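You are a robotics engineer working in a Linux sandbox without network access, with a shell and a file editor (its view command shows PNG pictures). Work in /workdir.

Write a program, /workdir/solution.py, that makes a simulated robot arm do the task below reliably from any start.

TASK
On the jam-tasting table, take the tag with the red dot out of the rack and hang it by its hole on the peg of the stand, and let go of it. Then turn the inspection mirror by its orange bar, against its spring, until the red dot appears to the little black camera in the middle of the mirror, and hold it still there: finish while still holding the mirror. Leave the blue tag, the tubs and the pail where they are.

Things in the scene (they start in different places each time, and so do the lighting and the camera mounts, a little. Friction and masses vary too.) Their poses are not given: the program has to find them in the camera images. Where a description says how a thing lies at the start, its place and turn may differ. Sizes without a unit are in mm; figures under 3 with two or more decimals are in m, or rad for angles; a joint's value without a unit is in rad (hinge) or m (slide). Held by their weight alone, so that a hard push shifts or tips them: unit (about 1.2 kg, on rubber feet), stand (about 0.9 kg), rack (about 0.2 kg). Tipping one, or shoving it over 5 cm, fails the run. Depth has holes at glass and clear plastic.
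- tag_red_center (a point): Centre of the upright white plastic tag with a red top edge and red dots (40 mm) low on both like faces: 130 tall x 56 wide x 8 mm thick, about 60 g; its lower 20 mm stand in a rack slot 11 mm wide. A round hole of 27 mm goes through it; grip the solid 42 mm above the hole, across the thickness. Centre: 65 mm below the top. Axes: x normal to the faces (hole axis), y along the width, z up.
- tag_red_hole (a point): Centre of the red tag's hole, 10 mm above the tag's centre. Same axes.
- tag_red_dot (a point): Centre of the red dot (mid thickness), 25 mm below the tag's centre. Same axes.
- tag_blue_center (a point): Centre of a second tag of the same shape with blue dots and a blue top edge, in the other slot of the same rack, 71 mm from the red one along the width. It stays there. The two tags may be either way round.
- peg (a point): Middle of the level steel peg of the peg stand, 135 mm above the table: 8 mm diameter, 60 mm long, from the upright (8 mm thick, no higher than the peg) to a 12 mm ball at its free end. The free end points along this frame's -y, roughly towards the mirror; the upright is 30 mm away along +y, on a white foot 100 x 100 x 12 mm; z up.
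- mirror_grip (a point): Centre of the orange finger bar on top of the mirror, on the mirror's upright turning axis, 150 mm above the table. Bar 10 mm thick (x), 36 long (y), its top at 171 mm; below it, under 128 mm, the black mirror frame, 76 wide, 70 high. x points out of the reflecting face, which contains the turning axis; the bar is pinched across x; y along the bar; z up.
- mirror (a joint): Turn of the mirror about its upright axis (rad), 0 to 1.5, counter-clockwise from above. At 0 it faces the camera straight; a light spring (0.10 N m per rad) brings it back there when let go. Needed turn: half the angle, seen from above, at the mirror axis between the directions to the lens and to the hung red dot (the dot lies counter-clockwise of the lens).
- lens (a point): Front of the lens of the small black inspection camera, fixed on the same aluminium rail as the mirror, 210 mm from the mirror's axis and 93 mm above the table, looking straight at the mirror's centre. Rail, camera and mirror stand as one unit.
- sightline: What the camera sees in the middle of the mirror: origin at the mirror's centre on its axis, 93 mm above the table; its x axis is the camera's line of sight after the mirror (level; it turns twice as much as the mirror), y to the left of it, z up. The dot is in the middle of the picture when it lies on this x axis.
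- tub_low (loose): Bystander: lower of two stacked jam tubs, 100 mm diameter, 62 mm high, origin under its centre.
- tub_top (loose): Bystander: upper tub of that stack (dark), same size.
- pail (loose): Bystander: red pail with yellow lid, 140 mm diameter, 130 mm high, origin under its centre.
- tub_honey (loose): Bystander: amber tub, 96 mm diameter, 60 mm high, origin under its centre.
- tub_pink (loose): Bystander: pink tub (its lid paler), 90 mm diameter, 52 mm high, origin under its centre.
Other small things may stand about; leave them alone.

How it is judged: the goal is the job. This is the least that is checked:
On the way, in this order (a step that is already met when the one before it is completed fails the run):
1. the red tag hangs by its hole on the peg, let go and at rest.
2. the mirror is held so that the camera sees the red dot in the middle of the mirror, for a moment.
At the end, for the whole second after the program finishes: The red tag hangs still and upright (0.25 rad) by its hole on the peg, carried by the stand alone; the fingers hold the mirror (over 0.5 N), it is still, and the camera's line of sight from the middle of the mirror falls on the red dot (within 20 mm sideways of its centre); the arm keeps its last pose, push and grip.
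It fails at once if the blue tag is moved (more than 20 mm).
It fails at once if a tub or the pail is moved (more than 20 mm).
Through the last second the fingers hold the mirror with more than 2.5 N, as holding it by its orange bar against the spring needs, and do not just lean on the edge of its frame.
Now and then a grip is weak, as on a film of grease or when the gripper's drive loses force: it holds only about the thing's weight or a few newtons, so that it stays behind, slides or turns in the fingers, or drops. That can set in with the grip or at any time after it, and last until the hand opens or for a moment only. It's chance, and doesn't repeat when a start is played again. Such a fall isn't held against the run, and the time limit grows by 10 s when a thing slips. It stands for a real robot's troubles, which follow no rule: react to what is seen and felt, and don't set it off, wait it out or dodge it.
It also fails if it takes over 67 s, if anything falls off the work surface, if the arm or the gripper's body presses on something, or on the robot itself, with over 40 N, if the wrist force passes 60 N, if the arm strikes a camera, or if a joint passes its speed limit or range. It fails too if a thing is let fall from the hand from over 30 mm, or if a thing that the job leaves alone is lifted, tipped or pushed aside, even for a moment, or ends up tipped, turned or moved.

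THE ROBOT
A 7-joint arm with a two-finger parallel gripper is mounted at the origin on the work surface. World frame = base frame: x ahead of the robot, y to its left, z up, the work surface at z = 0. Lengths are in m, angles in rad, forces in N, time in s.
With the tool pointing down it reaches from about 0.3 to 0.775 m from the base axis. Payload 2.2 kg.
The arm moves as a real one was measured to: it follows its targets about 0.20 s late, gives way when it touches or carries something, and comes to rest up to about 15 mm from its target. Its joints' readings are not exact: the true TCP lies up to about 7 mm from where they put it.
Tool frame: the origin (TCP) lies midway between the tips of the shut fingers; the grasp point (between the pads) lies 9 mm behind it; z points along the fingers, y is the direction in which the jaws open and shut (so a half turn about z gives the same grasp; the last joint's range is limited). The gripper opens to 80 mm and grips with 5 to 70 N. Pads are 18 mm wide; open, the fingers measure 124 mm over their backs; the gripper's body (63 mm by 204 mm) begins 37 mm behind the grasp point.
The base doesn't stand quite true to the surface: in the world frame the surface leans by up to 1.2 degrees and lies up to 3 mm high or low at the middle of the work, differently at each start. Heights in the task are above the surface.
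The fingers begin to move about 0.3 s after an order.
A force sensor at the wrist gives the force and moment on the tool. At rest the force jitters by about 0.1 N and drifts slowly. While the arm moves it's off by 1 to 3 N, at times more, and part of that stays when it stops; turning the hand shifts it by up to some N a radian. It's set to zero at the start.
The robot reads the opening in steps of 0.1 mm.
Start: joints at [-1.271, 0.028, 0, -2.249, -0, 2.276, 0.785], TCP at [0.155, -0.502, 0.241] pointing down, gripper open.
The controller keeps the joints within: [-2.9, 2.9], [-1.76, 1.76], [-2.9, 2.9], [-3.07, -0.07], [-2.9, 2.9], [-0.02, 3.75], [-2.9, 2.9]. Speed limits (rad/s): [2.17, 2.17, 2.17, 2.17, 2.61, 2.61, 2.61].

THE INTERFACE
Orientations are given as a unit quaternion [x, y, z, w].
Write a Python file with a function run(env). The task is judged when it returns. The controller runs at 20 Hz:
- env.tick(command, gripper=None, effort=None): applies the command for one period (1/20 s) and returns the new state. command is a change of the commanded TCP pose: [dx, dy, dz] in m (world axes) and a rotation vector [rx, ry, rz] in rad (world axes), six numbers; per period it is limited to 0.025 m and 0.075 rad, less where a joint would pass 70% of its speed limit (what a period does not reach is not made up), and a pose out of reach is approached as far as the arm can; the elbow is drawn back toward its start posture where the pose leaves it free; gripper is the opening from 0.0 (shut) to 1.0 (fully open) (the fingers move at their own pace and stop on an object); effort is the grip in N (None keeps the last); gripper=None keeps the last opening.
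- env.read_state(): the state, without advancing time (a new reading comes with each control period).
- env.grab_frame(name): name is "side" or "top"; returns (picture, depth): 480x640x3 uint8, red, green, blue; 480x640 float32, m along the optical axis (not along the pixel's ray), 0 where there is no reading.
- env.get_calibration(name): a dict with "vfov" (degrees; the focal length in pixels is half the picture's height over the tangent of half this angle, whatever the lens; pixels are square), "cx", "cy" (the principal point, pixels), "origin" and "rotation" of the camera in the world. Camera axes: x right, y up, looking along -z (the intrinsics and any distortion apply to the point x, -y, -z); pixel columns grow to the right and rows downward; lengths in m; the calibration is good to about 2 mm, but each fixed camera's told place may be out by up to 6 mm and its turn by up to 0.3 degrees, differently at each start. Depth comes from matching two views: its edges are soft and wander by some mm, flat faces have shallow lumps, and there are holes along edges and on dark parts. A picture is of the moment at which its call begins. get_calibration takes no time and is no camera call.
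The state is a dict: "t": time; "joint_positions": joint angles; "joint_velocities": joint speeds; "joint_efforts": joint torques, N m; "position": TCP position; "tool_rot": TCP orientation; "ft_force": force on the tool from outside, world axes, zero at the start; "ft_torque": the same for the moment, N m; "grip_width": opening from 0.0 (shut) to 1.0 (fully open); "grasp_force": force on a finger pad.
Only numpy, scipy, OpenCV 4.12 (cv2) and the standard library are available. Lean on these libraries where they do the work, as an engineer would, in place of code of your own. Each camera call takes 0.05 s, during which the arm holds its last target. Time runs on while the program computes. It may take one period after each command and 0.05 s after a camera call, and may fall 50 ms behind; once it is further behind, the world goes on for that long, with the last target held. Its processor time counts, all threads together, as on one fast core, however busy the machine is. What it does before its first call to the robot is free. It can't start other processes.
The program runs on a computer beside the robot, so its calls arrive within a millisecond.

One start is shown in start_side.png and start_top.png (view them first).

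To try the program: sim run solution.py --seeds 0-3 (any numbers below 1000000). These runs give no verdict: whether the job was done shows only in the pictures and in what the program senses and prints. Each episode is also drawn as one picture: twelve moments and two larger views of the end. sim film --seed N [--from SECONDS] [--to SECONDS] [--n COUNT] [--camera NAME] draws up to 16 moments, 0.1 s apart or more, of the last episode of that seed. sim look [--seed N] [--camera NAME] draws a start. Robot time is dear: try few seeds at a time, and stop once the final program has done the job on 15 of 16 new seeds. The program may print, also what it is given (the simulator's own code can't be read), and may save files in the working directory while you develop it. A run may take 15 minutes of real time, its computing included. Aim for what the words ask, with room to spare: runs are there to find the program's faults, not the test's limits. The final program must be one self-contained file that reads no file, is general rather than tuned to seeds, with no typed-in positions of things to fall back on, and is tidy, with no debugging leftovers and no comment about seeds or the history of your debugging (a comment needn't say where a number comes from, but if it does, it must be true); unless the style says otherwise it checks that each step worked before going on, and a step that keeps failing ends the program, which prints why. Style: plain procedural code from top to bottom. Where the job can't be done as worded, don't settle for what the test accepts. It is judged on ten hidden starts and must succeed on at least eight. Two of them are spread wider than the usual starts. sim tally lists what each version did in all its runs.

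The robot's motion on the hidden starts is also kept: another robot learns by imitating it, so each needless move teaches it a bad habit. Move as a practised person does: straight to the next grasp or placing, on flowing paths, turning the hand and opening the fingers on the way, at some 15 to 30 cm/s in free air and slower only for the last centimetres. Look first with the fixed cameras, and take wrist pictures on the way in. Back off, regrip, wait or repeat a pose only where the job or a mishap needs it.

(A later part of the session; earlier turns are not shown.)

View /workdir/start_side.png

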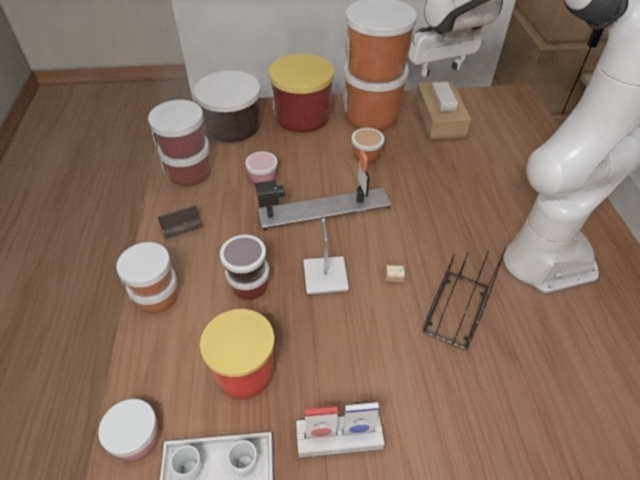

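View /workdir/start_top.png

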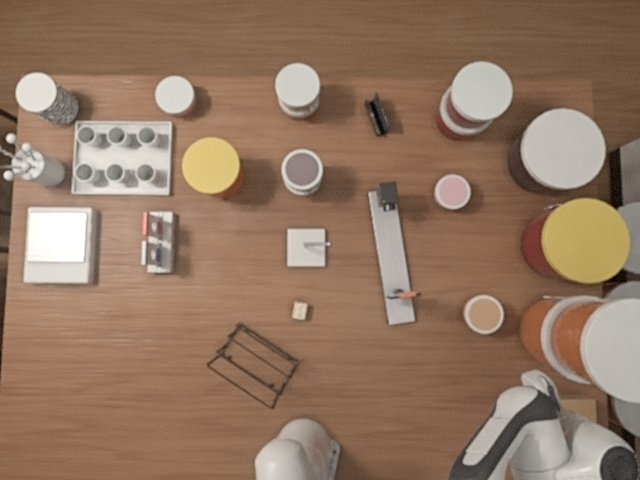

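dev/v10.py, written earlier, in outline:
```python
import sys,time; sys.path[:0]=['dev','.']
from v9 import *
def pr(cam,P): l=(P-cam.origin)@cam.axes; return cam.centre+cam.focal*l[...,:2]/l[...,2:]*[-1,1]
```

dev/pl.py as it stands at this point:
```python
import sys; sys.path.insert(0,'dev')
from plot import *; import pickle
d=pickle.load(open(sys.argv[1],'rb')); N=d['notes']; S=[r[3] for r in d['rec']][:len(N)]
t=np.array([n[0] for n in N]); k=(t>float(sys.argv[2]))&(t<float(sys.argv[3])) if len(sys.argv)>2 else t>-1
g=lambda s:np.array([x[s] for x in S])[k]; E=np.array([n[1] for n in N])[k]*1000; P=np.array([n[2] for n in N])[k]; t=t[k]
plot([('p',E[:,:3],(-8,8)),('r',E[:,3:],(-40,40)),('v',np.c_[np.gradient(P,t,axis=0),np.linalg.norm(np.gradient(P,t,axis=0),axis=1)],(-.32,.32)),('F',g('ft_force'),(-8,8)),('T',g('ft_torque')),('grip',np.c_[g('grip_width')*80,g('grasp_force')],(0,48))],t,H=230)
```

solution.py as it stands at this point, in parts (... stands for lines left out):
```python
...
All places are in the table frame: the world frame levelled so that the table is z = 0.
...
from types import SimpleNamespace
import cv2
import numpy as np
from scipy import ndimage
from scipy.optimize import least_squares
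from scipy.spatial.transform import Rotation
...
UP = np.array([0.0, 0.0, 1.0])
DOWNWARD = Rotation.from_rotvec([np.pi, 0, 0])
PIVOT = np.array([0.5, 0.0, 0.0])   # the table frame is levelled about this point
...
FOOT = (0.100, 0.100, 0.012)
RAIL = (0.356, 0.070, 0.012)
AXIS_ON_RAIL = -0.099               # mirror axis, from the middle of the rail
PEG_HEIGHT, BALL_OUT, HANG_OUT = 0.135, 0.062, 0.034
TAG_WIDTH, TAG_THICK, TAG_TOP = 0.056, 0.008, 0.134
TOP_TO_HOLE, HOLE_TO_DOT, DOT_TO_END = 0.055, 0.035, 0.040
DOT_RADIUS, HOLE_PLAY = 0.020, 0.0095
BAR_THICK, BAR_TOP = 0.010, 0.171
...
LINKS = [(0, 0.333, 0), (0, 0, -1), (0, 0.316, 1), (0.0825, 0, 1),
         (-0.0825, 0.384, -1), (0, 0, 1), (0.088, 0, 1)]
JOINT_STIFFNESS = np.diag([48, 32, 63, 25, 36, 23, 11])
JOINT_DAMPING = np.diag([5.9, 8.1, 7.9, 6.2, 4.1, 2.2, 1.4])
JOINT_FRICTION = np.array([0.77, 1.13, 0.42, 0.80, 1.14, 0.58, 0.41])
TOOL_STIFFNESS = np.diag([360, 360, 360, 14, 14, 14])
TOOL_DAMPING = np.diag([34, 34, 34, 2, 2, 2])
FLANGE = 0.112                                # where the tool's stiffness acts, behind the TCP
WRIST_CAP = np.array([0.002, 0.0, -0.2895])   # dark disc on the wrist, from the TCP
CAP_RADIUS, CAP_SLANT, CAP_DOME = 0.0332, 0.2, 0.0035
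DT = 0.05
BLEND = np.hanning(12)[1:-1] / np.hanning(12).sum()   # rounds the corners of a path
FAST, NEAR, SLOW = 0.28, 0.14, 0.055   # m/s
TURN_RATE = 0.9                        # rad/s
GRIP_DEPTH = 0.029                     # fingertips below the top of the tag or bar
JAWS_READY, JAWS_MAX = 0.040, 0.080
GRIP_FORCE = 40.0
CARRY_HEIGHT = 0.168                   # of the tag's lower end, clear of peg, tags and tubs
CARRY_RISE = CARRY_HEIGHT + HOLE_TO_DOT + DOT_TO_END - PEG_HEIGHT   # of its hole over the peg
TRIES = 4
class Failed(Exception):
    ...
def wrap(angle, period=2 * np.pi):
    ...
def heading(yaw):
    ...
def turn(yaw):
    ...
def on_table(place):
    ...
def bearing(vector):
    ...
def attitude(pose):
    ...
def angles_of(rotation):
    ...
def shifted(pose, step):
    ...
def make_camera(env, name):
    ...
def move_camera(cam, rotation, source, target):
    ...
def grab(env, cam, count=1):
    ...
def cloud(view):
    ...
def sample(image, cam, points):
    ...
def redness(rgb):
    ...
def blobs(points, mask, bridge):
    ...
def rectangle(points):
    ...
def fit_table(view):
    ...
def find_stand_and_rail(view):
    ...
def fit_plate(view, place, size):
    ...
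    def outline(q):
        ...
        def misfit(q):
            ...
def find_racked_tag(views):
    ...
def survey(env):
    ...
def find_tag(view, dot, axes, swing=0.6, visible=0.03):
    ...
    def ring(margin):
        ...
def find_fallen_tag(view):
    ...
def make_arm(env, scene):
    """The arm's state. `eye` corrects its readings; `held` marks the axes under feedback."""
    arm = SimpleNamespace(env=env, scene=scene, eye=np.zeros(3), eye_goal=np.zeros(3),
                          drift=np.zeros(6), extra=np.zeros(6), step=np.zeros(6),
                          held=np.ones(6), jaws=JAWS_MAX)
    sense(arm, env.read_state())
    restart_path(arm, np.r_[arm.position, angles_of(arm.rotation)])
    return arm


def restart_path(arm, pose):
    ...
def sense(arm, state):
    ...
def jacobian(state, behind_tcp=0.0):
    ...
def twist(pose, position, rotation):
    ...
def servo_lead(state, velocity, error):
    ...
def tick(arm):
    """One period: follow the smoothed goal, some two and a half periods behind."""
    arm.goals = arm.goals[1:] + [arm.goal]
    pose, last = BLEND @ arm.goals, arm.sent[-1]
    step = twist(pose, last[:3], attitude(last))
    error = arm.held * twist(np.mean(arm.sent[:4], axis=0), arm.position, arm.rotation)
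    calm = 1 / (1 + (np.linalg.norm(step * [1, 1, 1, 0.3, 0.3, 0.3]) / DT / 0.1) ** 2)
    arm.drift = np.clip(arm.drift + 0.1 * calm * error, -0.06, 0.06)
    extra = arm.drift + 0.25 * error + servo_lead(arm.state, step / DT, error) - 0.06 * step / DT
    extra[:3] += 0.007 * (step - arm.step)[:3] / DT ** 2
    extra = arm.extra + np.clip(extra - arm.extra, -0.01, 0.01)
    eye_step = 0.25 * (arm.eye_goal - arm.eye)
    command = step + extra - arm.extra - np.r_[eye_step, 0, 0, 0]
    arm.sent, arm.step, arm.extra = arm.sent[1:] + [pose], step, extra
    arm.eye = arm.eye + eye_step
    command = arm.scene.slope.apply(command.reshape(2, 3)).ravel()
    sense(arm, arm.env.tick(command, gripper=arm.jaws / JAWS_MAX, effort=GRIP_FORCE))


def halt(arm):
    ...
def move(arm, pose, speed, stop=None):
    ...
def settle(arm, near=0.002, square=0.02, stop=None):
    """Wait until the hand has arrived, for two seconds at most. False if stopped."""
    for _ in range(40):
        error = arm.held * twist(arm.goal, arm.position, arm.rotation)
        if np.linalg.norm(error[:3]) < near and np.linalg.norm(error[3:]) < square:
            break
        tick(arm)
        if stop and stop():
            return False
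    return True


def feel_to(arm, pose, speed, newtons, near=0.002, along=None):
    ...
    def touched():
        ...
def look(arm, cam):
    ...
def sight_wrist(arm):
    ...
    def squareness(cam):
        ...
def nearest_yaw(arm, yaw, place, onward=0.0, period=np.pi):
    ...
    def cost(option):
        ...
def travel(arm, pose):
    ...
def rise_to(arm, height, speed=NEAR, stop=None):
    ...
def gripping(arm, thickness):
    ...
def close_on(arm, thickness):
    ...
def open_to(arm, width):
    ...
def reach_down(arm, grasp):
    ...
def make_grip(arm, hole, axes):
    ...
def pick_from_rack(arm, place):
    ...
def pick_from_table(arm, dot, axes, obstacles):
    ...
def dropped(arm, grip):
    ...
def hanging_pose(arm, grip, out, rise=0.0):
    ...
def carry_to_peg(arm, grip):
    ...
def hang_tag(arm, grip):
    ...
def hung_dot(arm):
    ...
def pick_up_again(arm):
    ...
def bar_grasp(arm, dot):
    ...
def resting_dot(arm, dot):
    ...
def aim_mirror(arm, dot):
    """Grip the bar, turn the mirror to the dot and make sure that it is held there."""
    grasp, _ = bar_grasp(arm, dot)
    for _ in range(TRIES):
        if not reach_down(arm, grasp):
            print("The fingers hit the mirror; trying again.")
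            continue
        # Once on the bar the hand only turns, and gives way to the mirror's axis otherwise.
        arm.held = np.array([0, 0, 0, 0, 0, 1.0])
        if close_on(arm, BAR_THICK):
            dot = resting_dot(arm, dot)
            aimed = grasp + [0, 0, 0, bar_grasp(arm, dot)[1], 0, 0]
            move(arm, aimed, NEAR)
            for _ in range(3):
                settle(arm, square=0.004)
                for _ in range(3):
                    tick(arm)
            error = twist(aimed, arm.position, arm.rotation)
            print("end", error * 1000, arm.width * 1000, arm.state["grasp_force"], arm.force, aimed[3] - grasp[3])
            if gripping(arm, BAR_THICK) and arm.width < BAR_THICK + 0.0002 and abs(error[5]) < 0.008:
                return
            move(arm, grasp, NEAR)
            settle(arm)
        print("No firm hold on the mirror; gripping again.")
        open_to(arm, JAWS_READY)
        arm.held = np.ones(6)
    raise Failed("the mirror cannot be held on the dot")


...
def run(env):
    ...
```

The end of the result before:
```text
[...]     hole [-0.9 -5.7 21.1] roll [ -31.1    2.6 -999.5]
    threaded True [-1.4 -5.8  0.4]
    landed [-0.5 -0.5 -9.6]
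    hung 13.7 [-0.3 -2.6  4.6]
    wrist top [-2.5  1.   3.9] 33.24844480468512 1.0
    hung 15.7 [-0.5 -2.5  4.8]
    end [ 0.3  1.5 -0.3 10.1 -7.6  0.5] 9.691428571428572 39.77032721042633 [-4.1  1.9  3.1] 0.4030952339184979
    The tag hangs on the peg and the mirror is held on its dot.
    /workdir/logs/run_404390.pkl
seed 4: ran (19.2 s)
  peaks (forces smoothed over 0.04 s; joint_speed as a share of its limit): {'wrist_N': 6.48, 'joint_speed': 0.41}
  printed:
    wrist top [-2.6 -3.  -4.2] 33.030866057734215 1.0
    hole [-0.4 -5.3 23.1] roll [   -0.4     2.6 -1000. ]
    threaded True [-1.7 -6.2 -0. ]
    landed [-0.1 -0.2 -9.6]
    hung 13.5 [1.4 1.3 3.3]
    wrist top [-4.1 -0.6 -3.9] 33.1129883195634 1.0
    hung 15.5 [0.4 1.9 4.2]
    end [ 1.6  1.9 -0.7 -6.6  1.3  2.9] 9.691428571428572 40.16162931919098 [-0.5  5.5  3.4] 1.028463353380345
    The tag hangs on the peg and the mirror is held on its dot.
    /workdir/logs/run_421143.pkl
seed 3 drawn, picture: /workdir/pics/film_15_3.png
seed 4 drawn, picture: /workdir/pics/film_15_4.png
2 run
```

```bash
cd /workdir; cat > dev/v11.py <<'E'
import sys,time; sys.path[:0]=['dev','.']
from v10 import *
import io,contextlib
rows=[]
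for fn in sys.argv[1:]:
  d,e,sc=loadrun(fn); O=[]; print(fn,'slope',sc.slope.as_rotvec()*1000,'axis',sc.axis*1000,'q',d['rec'][-1][3]['joint_positions'])
  T=np.array([n[0] for n in d['notes']])
  def armat(f):
    e.read_state=lambda:f[1]; arm=make_arm(e,sc); arm.eye=d['notes'][min(np.searchsorted(T,f[1]['t']),len(T)-1)][4]; sense(arm,f[1]); return arm
  F=[f for f in d['frames'][4:] if f[0]=='side' and f[1]['t']>6]
  G=[f for f in F[1:] if f[1]['grip_width']<.2]
  for f in (F[0],G[0],F[-1],d['frames'][-3]):
    v=view_of(e,sc,f); arm=armat(f); w=arm.width/2
    fing=arm.position+arm.rotation.apply([[x,s*w,z] for x in (-.009,.009) for s in (-1,1) for z in (0,-.018)]+[[x,s*.1,-.046] for x in (-.015,.015) for s in (-1,1)])
    yaw=sc.rail_yaw+wrap(bearing(arm.rotation.apply([0,1,0]))-sc.rail_yaw,np.pi)
    m=np.array([[a,b,z] for a in (-.005,.005) for b in (-.018,.018) for z in (.171,)]+[[0,b,z] for b in (-.038,.038) for z in (.058,.128)])@turn(yaw).T+sc.axis
    O.append(crop(v,arm.position+(.1*UP if f[0]=='top' else 0),[m,fing],40,6))
  rows.append(np.hstack(O))
  f0=None
  for r in d['rec']:
    s=r[3]
    if s['t']>14 and .13<s['grip_width']<.4: f0=s['ft_force'] if f0 is None else f0; print('   ',round(s['t'],2),round(s['grip_width']*80,1),round(s['grasp_force'],1),s['ft_force']-f0,s['position']*1000)
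cv2.imwrite('pics/a.png',np.vstack(rows))
E
python3 dev/v11.py logs/run_423074.pkl logs/run_426128.pkl logs/run_404390.pkl logs/run_421143.pkl; python3 dev/pl.py logs/run_423074.pkl
```

View /workdir/pics/a.png

View /workdir/pics/p.png

```text
logs/run_423074.pkl slope [13.2  2.6 -0. ] axis [ 484.9 -310.9    0. ] q [-0.6  0.3  0.  -2.1  0.   2.4 -2. ]
    16.1 29.2 0.0 [0. 0. 0.] [ 487.2 -314.4  142.4]
    16.15 24.3 0.0 [-0.5 -0.2 -0.5] [ 487.2 -314.3  142.3]
    16.2 19.5 0.0 [-0.4 -0.3 -0.5] [ 487.3 -314.2  142.2]
    16.25 14.5 0.0 [-0.4 -0.3 -0.2] [ 487.3 -314.1  142.1]
logs/run_426128.pkl slope [ 1.7 18.4  0. ] axis [ 435.1 -269.3    0. ] q [-0.5  0.2 -0.1 -2.3  0.   2.5  1.1]
    15.9 29.2 0.0 [0. 0. 0.] [ 440.7 -273.7  145.6]
    15.95 24.3 0.0 [-0.3 -0.1 -0.2] [ 440.8 -273.6  145.5]
    16.0 19.5 0.0 [-0.2 -0.3  0. ] [ 440.8 -273.5  145.5]
    16.05 14.5 0.0 [-0.2 -0.1  0.2] [ 440.8 -273.5  145.4]
logs/run_404390.pkl slope [  1.9 -20.3   0. ] axis [ 384.6 -184.3    0. ] q [-0.4 -0.  -0.1 -2.7 -0.   2.6  1.5]
    15.5 29.2 0.0 [0. 0. 0.] [ 384.  -186.7  136.7]
    15.55 24.3 0.0 [-0.1 -0.2 -0.2] [ 384.  -186.7  136.7]
    15.6 19.5 0.0 [-0.1  0.2 -0.2] [ 384.  -186.7  136.7]
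    15.65 14.5 0.0 [ 0.2 -0.1  0.1] [ 384.  -186.7  136.7]
logs/run_421143.pkl slope [-1.7 14.1 -0. ] axis [ 559.8 -131.9    0. ] q [-0.3  0.3  0.1 -2.1 -0.   2.4 -1.8]
    15.3 29.2 0.0 [0. 0. 0.] [ 566.3 -131.9  147.5]
    15.35 24.3 0.0 [-0.1 -0.8  0. ] [ 566.3 -131.9  147.5]
    15.4 19.5 0.0 [-0.1 -0.5  0.1] [ 566.3 -131.9  147.5]
    15.45 14.5 2.1 [ 3.8 -0.9 -2.6] [ 566.8 -131.9  147.6]
```

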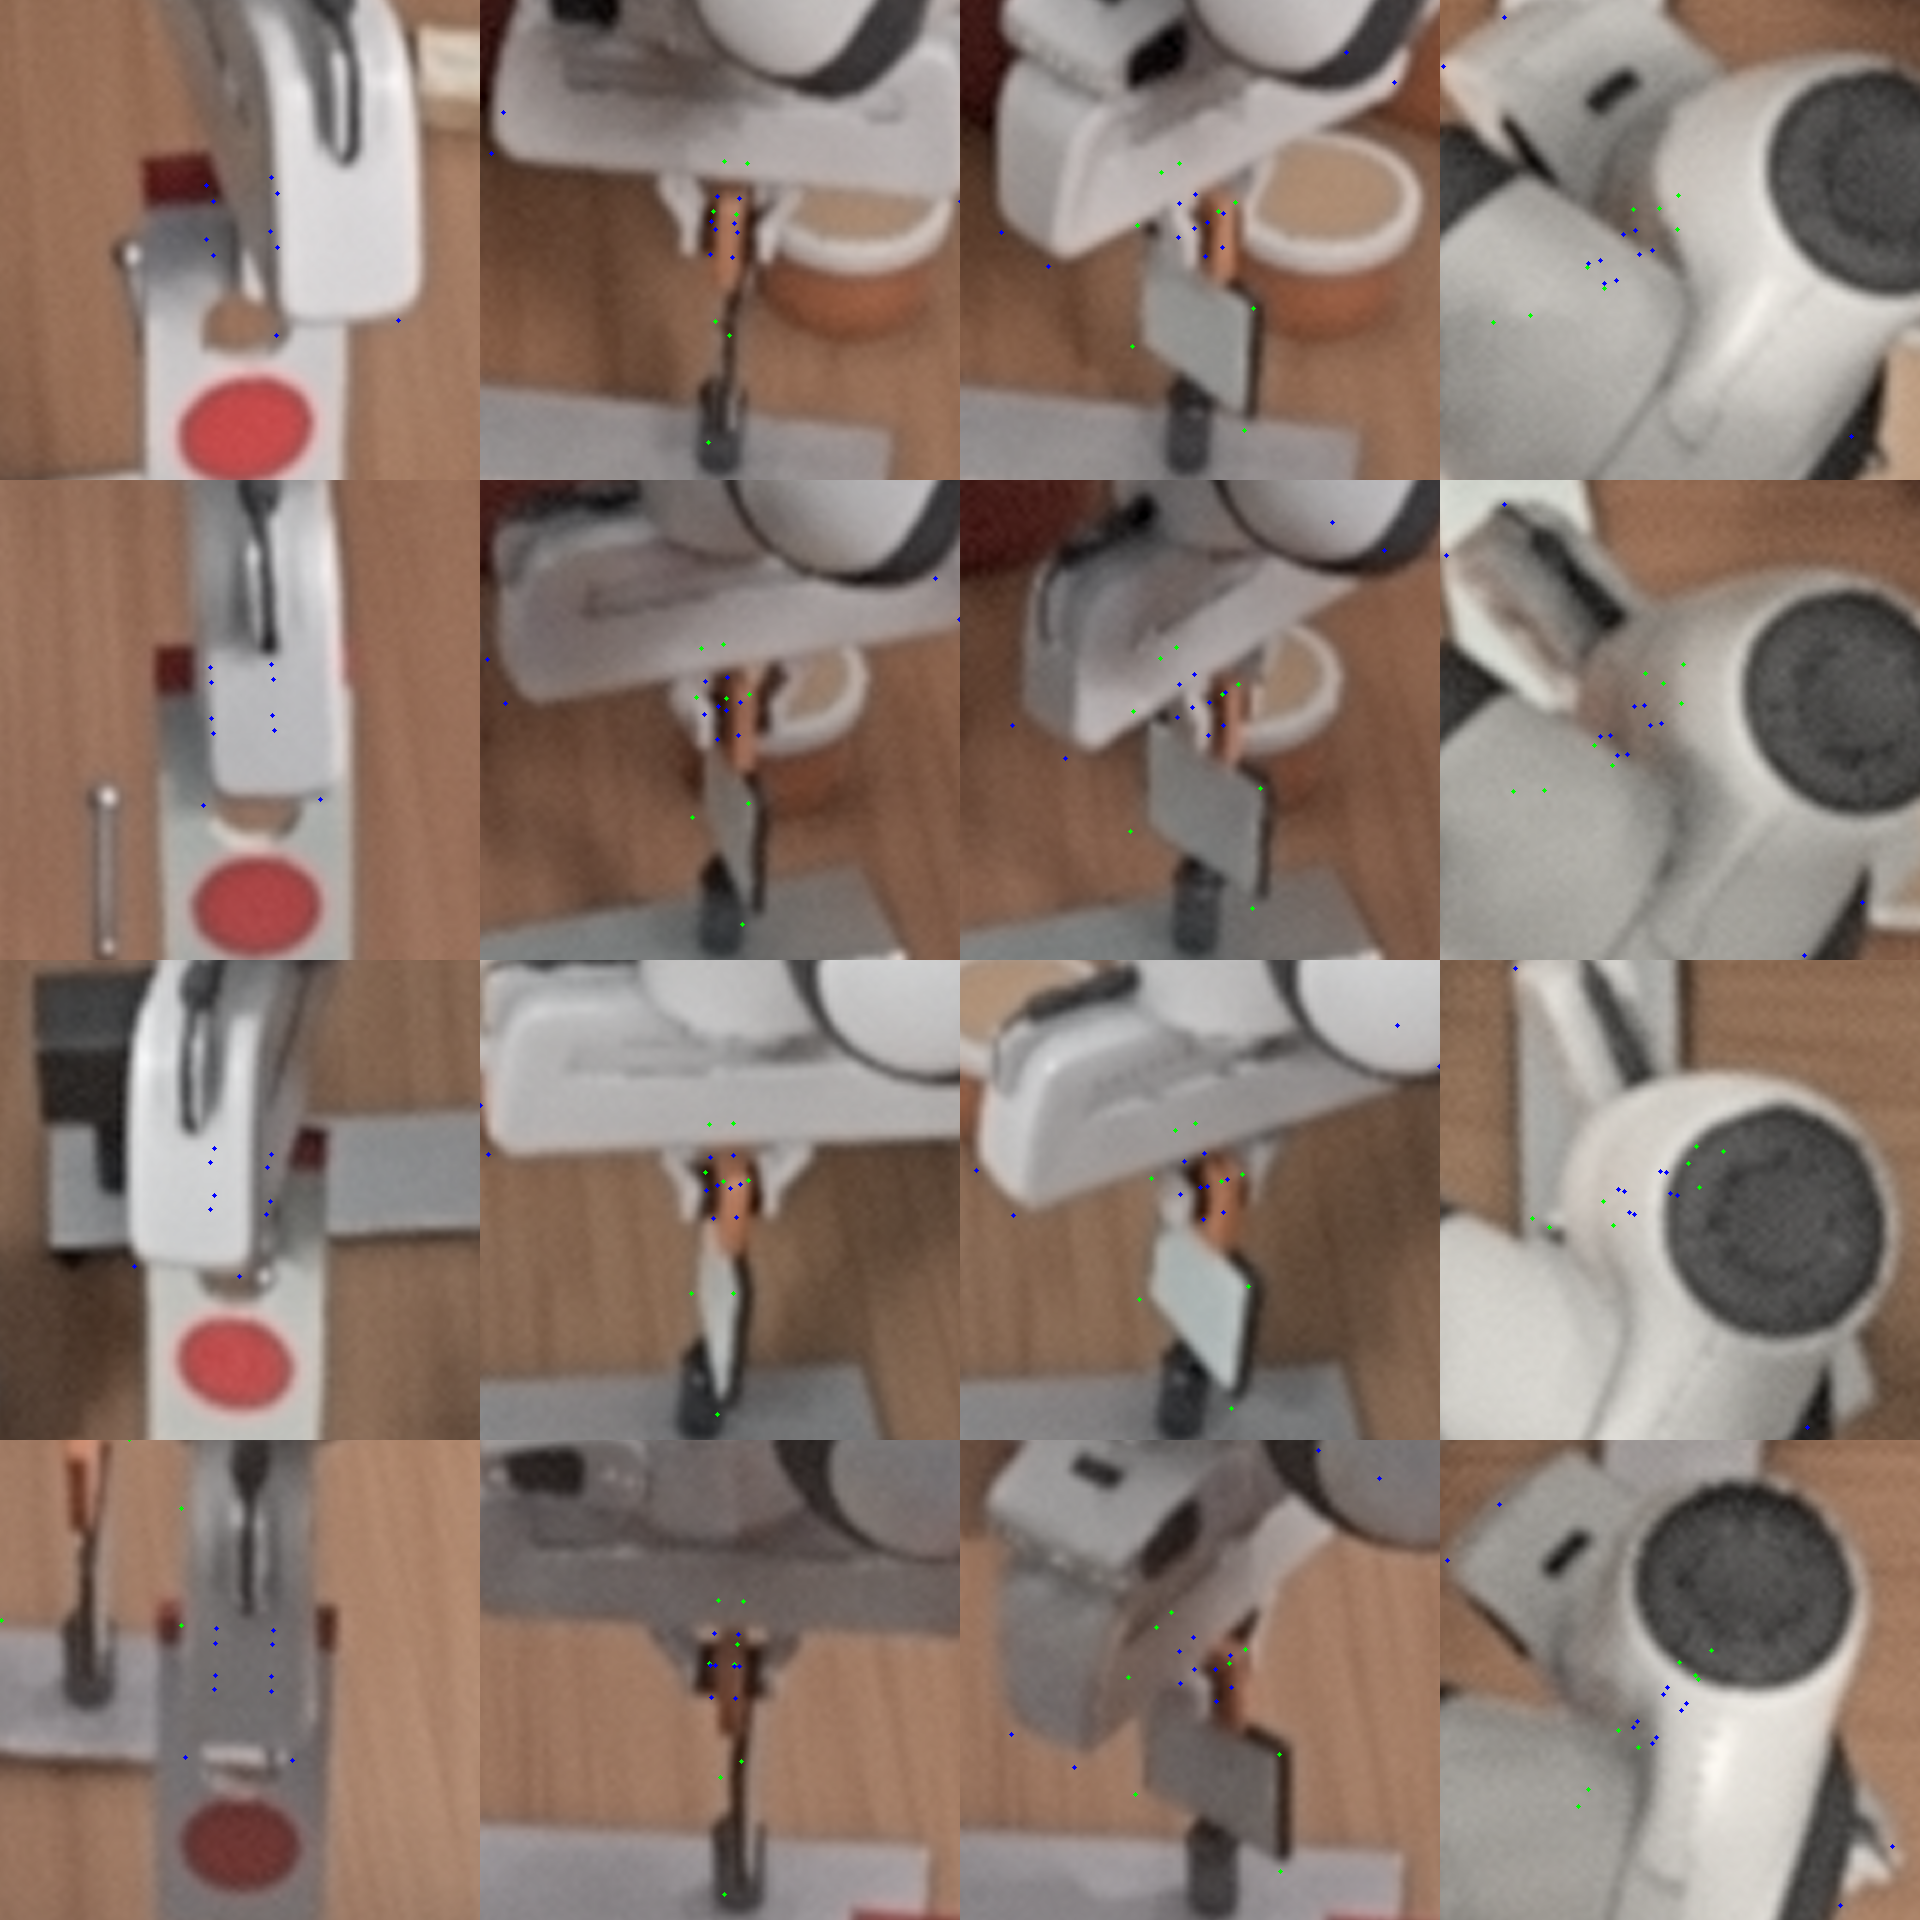

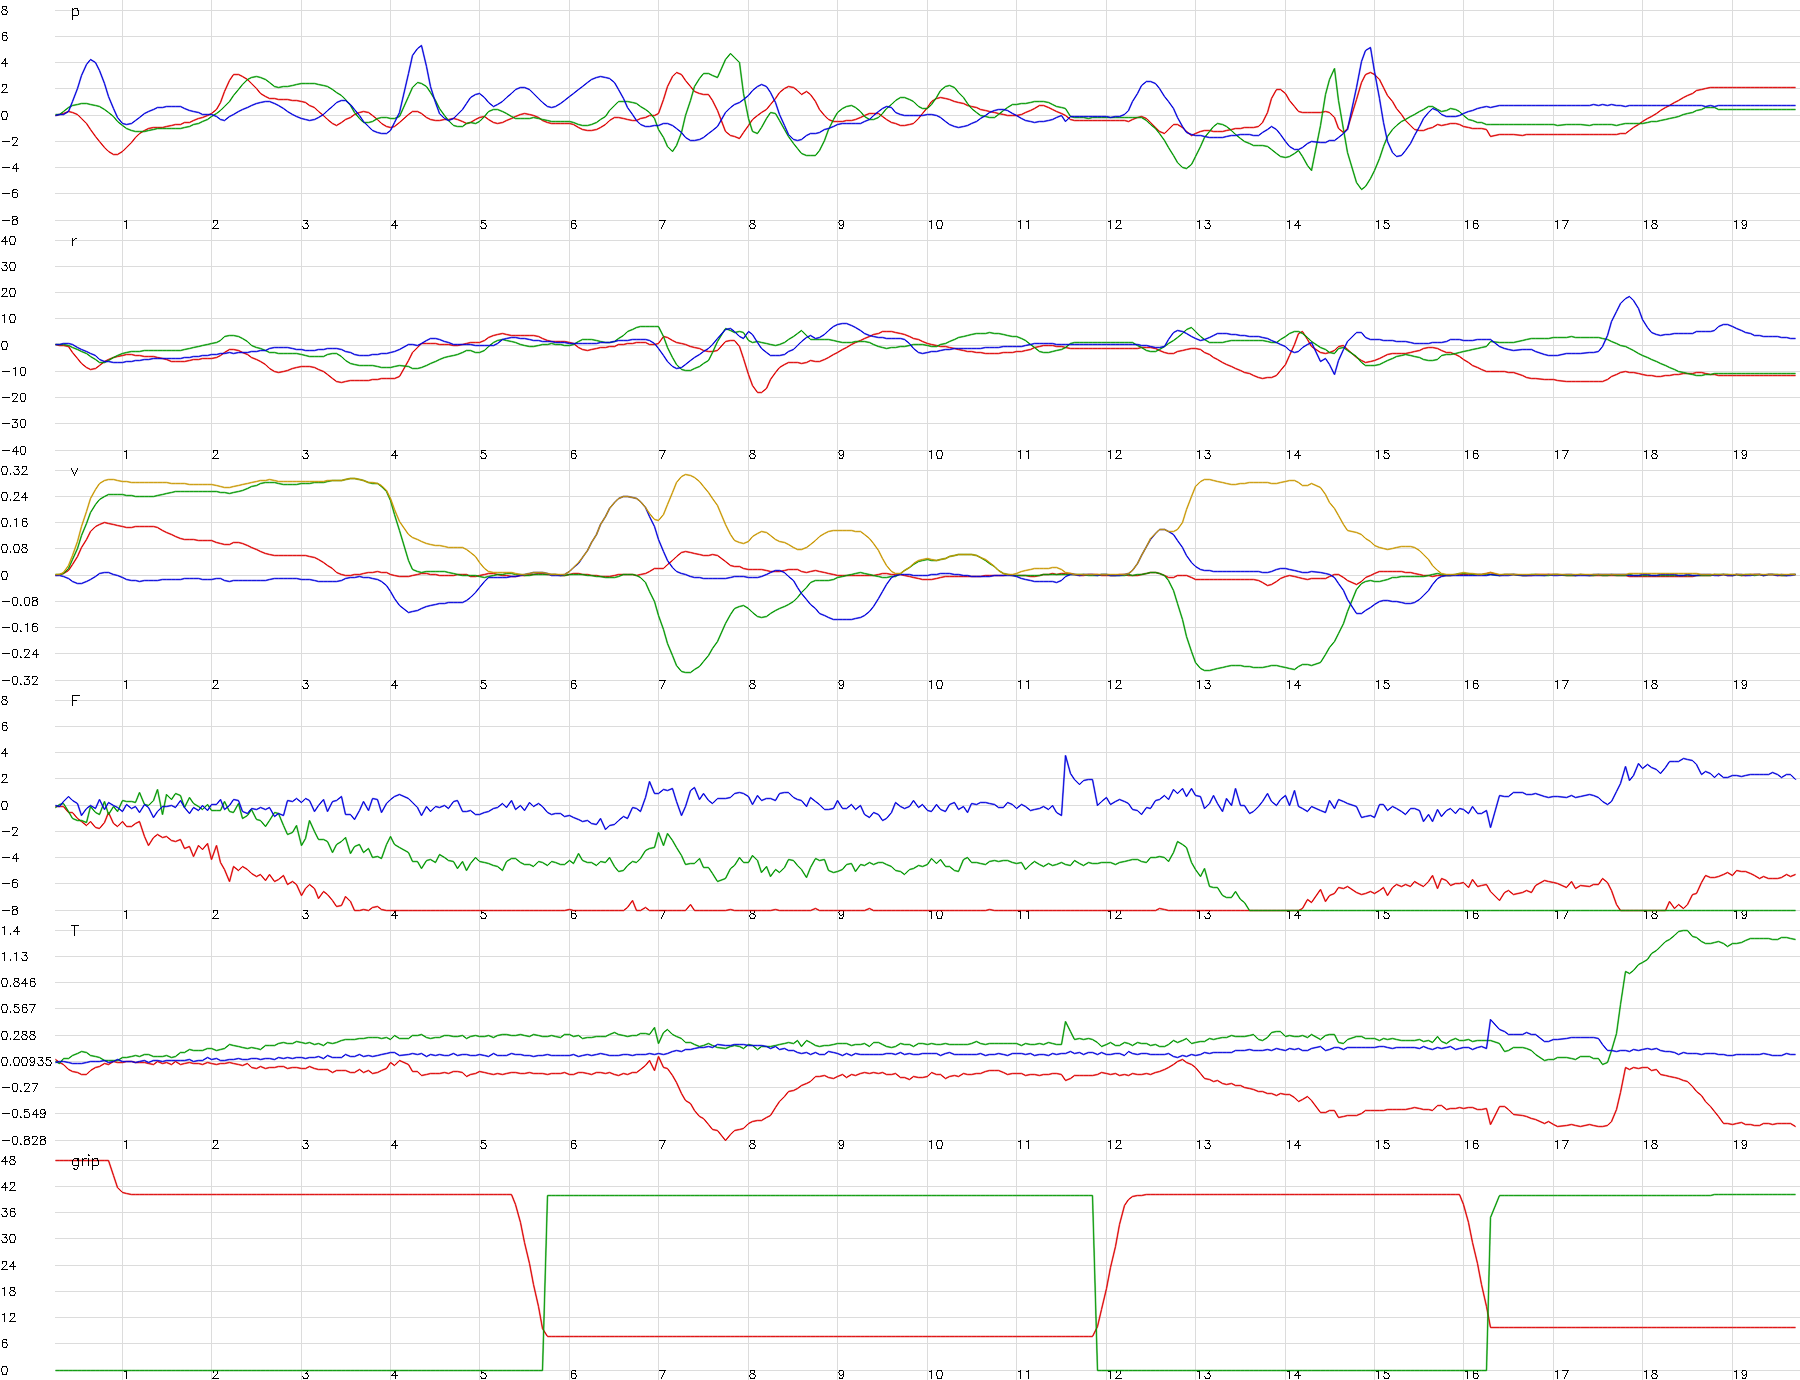

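```bash
cd /workdir; cat > dev/v12.py <<'E'
import sys,time; sys.path[:0]=['dev','.']
from v10 import *
O=[]
for fn in sys.argv[1:]:
  d,e,sc=loadrun(fn)
  def avg(n): e.d[n]=[f[2] for f in d['frames'][-4:] if f[0]==n]; return grab(e,getattr(sc,n),2)
  top,side=avg('top'),avg('side'); st=d['frames'][-1][1]; e.read_state=lambda:st; arm=make_arm(e,sc)
  ax=turn(sc.peg_yaw); c=sc.peg_root+HANG_OUT*ax[:,0]+(.0455-.003)*UP
  x,y=np.meshgrid(np.arange(-.02,.02,.0005),np.arange(-.04,.04,.0005)); P=c+np.dstack([x,y,0*x])@ax.T; o=[]
  for v in (top,side):
    r=redness(sample(v.rgb,v.cam,P)); m=r>.55*r.max(); o.append(np.array([x[m].mean(),y[m].mean()])*1000)
  yaw=sc.rail_yaw+wrap(bearing(arm.rotation.apply([0,1,0]))-sc.rail_yaw,np.pi); A=turn(yaw)
  y,z=np.meshgrid(np.arange(-.05,.05,.00025),np.arange(.14,.04,-.00025)); im=sample(side.rgb,side.cam,sc.axis+np.dstack([0*y,y,z])@A.T)
  g=ndimage.gaussian_filter(im[...,2],2); dz=-np.gradient(g,axis=0); cols=np.r_[100:170,230:300]; rows=slice(260,350)
  w=np.maximum(dz[rows][:,cols]-.6*dz[rows][:,cols].max(0),0); zb=(w*z[rows][:,cols]).sum(0)/w.sum(0); sl=np.polyfit(y[0,cols],zb,1)
  ray=(sc.axis+.06*UP-side.cam.origin)@A; k=ray[2]/ray[0]
  dy=np.gradient(g[150:250].mean(0)); L=y[0,dy[:200].argmax()]; R_=y[0,200+dy[200:].argmin()]
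  print(fn,'cap top/side',o,'bottom z %.1f slope->yaw err %.1f mrad'%(sl[1]*1000,sl[0]/k*1000),'face %.1f..%.1f w %.1f'%(L*1000,R_*1000,(R_-L)*1000),'dw/dyaw %.2f'%(ray[1]/ray[0]),'D %.2f'%np.linalg.norm((c-sc.axis)[:2]))
  O.append(np.nan_to_num(im).astype(np.uint8)[...,::-1])
while len(O)%4: O.append(O[0]*0)
cv2.imwrite('pics/a.png',np.vstack([np.hstack(O[i:i+4]) for i in range(0,len(O),4)]))
E
python3 dev/v12.py logs/run_*.pkl
python3 - <<'E'
s=open('/workdir/solution.py').read()
s=s.replace('''"""The arm's state. `eye` corrects its readings; `held` marks the axes under feedback."""''','''"""The arm's state; `eye` is what the cameras add to its own readings."""''')
s=s.replace('''extra=np.zeros(6), step=np.zeros(6),
                          held=np.ones(6), jaws=JAWS_MAX)''','''extra=np.zeros(6), step=np.zeros(6), jaws=JAWS_MAX)''').replace('arm.held * ','').replace("        arm.held = np.ones(6)\n","")
s=s.replace('''        # Once on the bar the hand only turns, and gives way to the mirror's axis otherwise.
        arm.held = np.array([0, 0, 0, 0, 0, 1.0])
''','').replace('''            dot = resting_dot(arm, dot)
            aimed = grasp + [''','''            halt(arm)   # stay where the bar has drawn the hand
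            held = arm.goal
            dot = resting_dot(arm, dot)
            aimed = held + [''').replace("            move(arm, grasp, NEAR)\n            settle","            move(arm, held, NEAR)\n            settle")
open('/workdir/solution.py','w').write(s)
E
cat > dev/swing.py <<'E'
exec(open('/workdir/dev/run.py').read())
_ht=hang_tag
def hang_tag(arm,grip):
    r=_ht(arm,grip); t0=arm.state['t']; sc=arm.scene; ax=turn(sc.peg_yaw)
    rise_to(arm,arm.goal[2]+.05); move(arm,shifted(arm.goal,[0,-.15,.02]),FAST); 
    for i in range(4): tick(arm)
    y,z=np.meshgrid(np.arange(-.026,.0265,.001),np.arange(-.026,.0265,.001)); P=sc.peg_root+(HANG_OUT-.004)*ax[:,0]-.0445*UP+np.dstack([0*y,y,z])@ax.T; o=[]
    for i in range(110):
        v=grab(arm.env,sc.side); w=np.maximum(redness(sample(v.rgb,v.cam,P))-.1,0); o.append((w*y).sum()/w.sum()*1000)
        if i==0: print('from',arm.env.read_state()['t']-t0)
    np.set_printoptions(precision=2); print(np.array(o).reshape(-1,22)); raise Failed('test')
E
sim run dev/swing.py --seeds 0;sim run dev/swing.py --seeds 5
```

View /workdir/pics/a.png

```text
logs/run_390222.pkl cap top/side [array([ 1.1, -0.4]), array([ 2.5, -3.7])] bottom z 67.1 slope->yaw err -31.1 mrad face -27.2..40.5 w 67.8 dw/dyaw 1.41 D 0.40
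logs/run_404390.pkl cap top/side [array([3.5, 2.9]), array([1.2, 2.7])] bottom z 65.5 slope->yaw err -39.9 mrad face -29.5..38.0 w 67.5 dw/dyaw 1.36 D 0.28
logs/run_412095.pkl cap top/side [array([ 0.8, -4.5]), array([ 0.8, -2.4])] bottom z 68.4 slope->yaw err -9.8 mrad face -26.0..42.3 w 68.3 dw/dyaw 1.51 D 0.40
logs/run_421143.pkl cap top/side [array([ 1.7, -1.9]), array([ 0.6, -1.1])] bottom z 62.6 slope->yaw err 320.5 mrad face -42.0..35.3 w 77.3 dw/dyaw 0.78 D 0.18
logs/run_423074.pkl cap top/side [array([0.6, 5.9]), array([-0.4,  5.4])] bottom z 64.7 slope->yaw err 18.0 mrad face -31.7..36.3 w 68.0 dw/dyaw 1.02 D 0.51
logs/run_426128.pkl cap top/side [array([1.3, 1.2]), array([ 0.3, -1.6])] bottom z 67.6 slope->yaw err -6.6 mrad face -27.5..38.5 w 66.0 dw/dyaw 0.87 D 0.47
seed 0: stopped at 18.85 s: the program stopped with an error, or used up its computing time (18.85 s)
  peaks (forces smoothed over 0.04 s; joint_speed as a share of its limit): {'wrist_N': 3.62, 'joint_speed': 0.47}
  printed:
    Traceback (most recent call last):
      File "<string>", line 11, in run
      File "<string>", line 13, in save
    OSError: [Errno 27] File too large
    wrist side [ 2.  -2.1  2. ] 33.92736284982827 0.8125
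    hole [-1.8 -3.5 24.2] roll [ -59.7    1.9 -998.2]
    threaded True [ 0.3 -6.   0. ]
    landed [  0.1  -0.5 -10.1]
    from 1.1499999999999986
    [[1.35 1.31 1.29 1.24 1.28 1.21 1.33 1.23 1.26 1.32 1.34 1.27 1.21 1.2  1.31 1.31 1.19 1.24 1.29 1.3  1.24 1.26]
     [1.34 1.35 1.25 1.26 1.31 1.28 1.26 1.26 1.26 1.25 1.23 1.24 1.27 1.29 1.27 1.32 1.22 1.25 1.38 1.27 1.32 1.45]
     [1.28 1.27 1.31 1.33 1.22 1.23 1.25 1.31 1.31 1.22 1.31 1.34 1.28 1.33 1.22 1.21 1.22 1.29 1.29 1.31 1.28 1.32]
     [1.28 1.31 1.34 1.31 1.18 1.35 1.36 1.31 1.25 1.26 1.35 1.3  1.24 1.31 1.27 1.32 1.31 1.29 1.24 1.26 1.22 1.27]
     [1.26 1.24 1.26 1.32 1.32 1.32 1.28 1.3  1.22 1.34 1.25 1.26 1.3  1.35 1.27 1.3  1.33 1.31 1.33 1.3  1.3  1.28]]
    Gave up: test
seed 0 drawn, picture: /workdir/pics/film_16_0.png
1 run
seed 5: stopped at 18.55 s: the program stopped with an error, or used up its computing time (18.55 s)
  peaks (forces smoothed over 0.04 s; joint_speed as a share of its limit): {'wrist_N': 3.63, 'joint_speed': 0.49}
  printed:
    Traceback (most recent call last):
      File "<string>", line 11, in run
      File "<string>", line 13, in save
    OSError: [Errno 27] File too large
    wrist top [-2.2 -2.6 -0.5] 33.101410990085334 1.0
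    hole [-2.5 -7.9 23.1] roll [   -7.5     2.7 -1000. ]
    threaded True [-2.2 -5.5  0.9]
    landed [-0.2  0.1 -9.1]
    from 1.1500000000000004
    [[-3.31 -3.33 -3.4  -3.28 -3.27 -3.36 -3.41 -3.37 -3.44 -3.45 -3.53 -3.35 -3.35 -3.3  -3.37 -3.43 -3.44 -3.41 -3.43 -3.37 -3.37 -3.45]
     [-3.4  -3.39 -3.39 -3.42 -3.32 -3.37 -3.32 -3.43 -3.39 -3.53 -3.33 -3.47 -3.32 -3.33 -3.41 -3.42 -3.39 -3.39 -3.38 -3.41 -3.3  -3.39]
     [-3.36 -3.39 -3.39 -3.44 -3.38 -3.31 -3.42 -3.47 -3.4  -3.35 -3.37 -3.33 -3.32 -3.44 -3.35 -3.39 -3.39 -3.32 -3.42 -3.39 -3.39 -3.51]
     [-3.41 -3.38 -3.33 -3.39 -3.43 -3.36 -3.4  -3.36 -3.42 -3.43 -3.35 -3.41 -3.36 -3.43 -3.45 -3.34 -3.36 -3.39 -3.31 -3.47 -3.48 -3.39]
     [-3.36 -3.43 -3.45 -3.34 -3.42 -3.4  -3.37 -3.35 -3.38 -3.45 -3.36 -3.39 -3.34 -3.34 -3.3  -3.4  -3.4  -3.38 -3.39 -3.34 -3.43 -3.42]]
    Gave up: test
seed 5 drawn, picture: /workdir/pics/film_17_5.png
1 run
```

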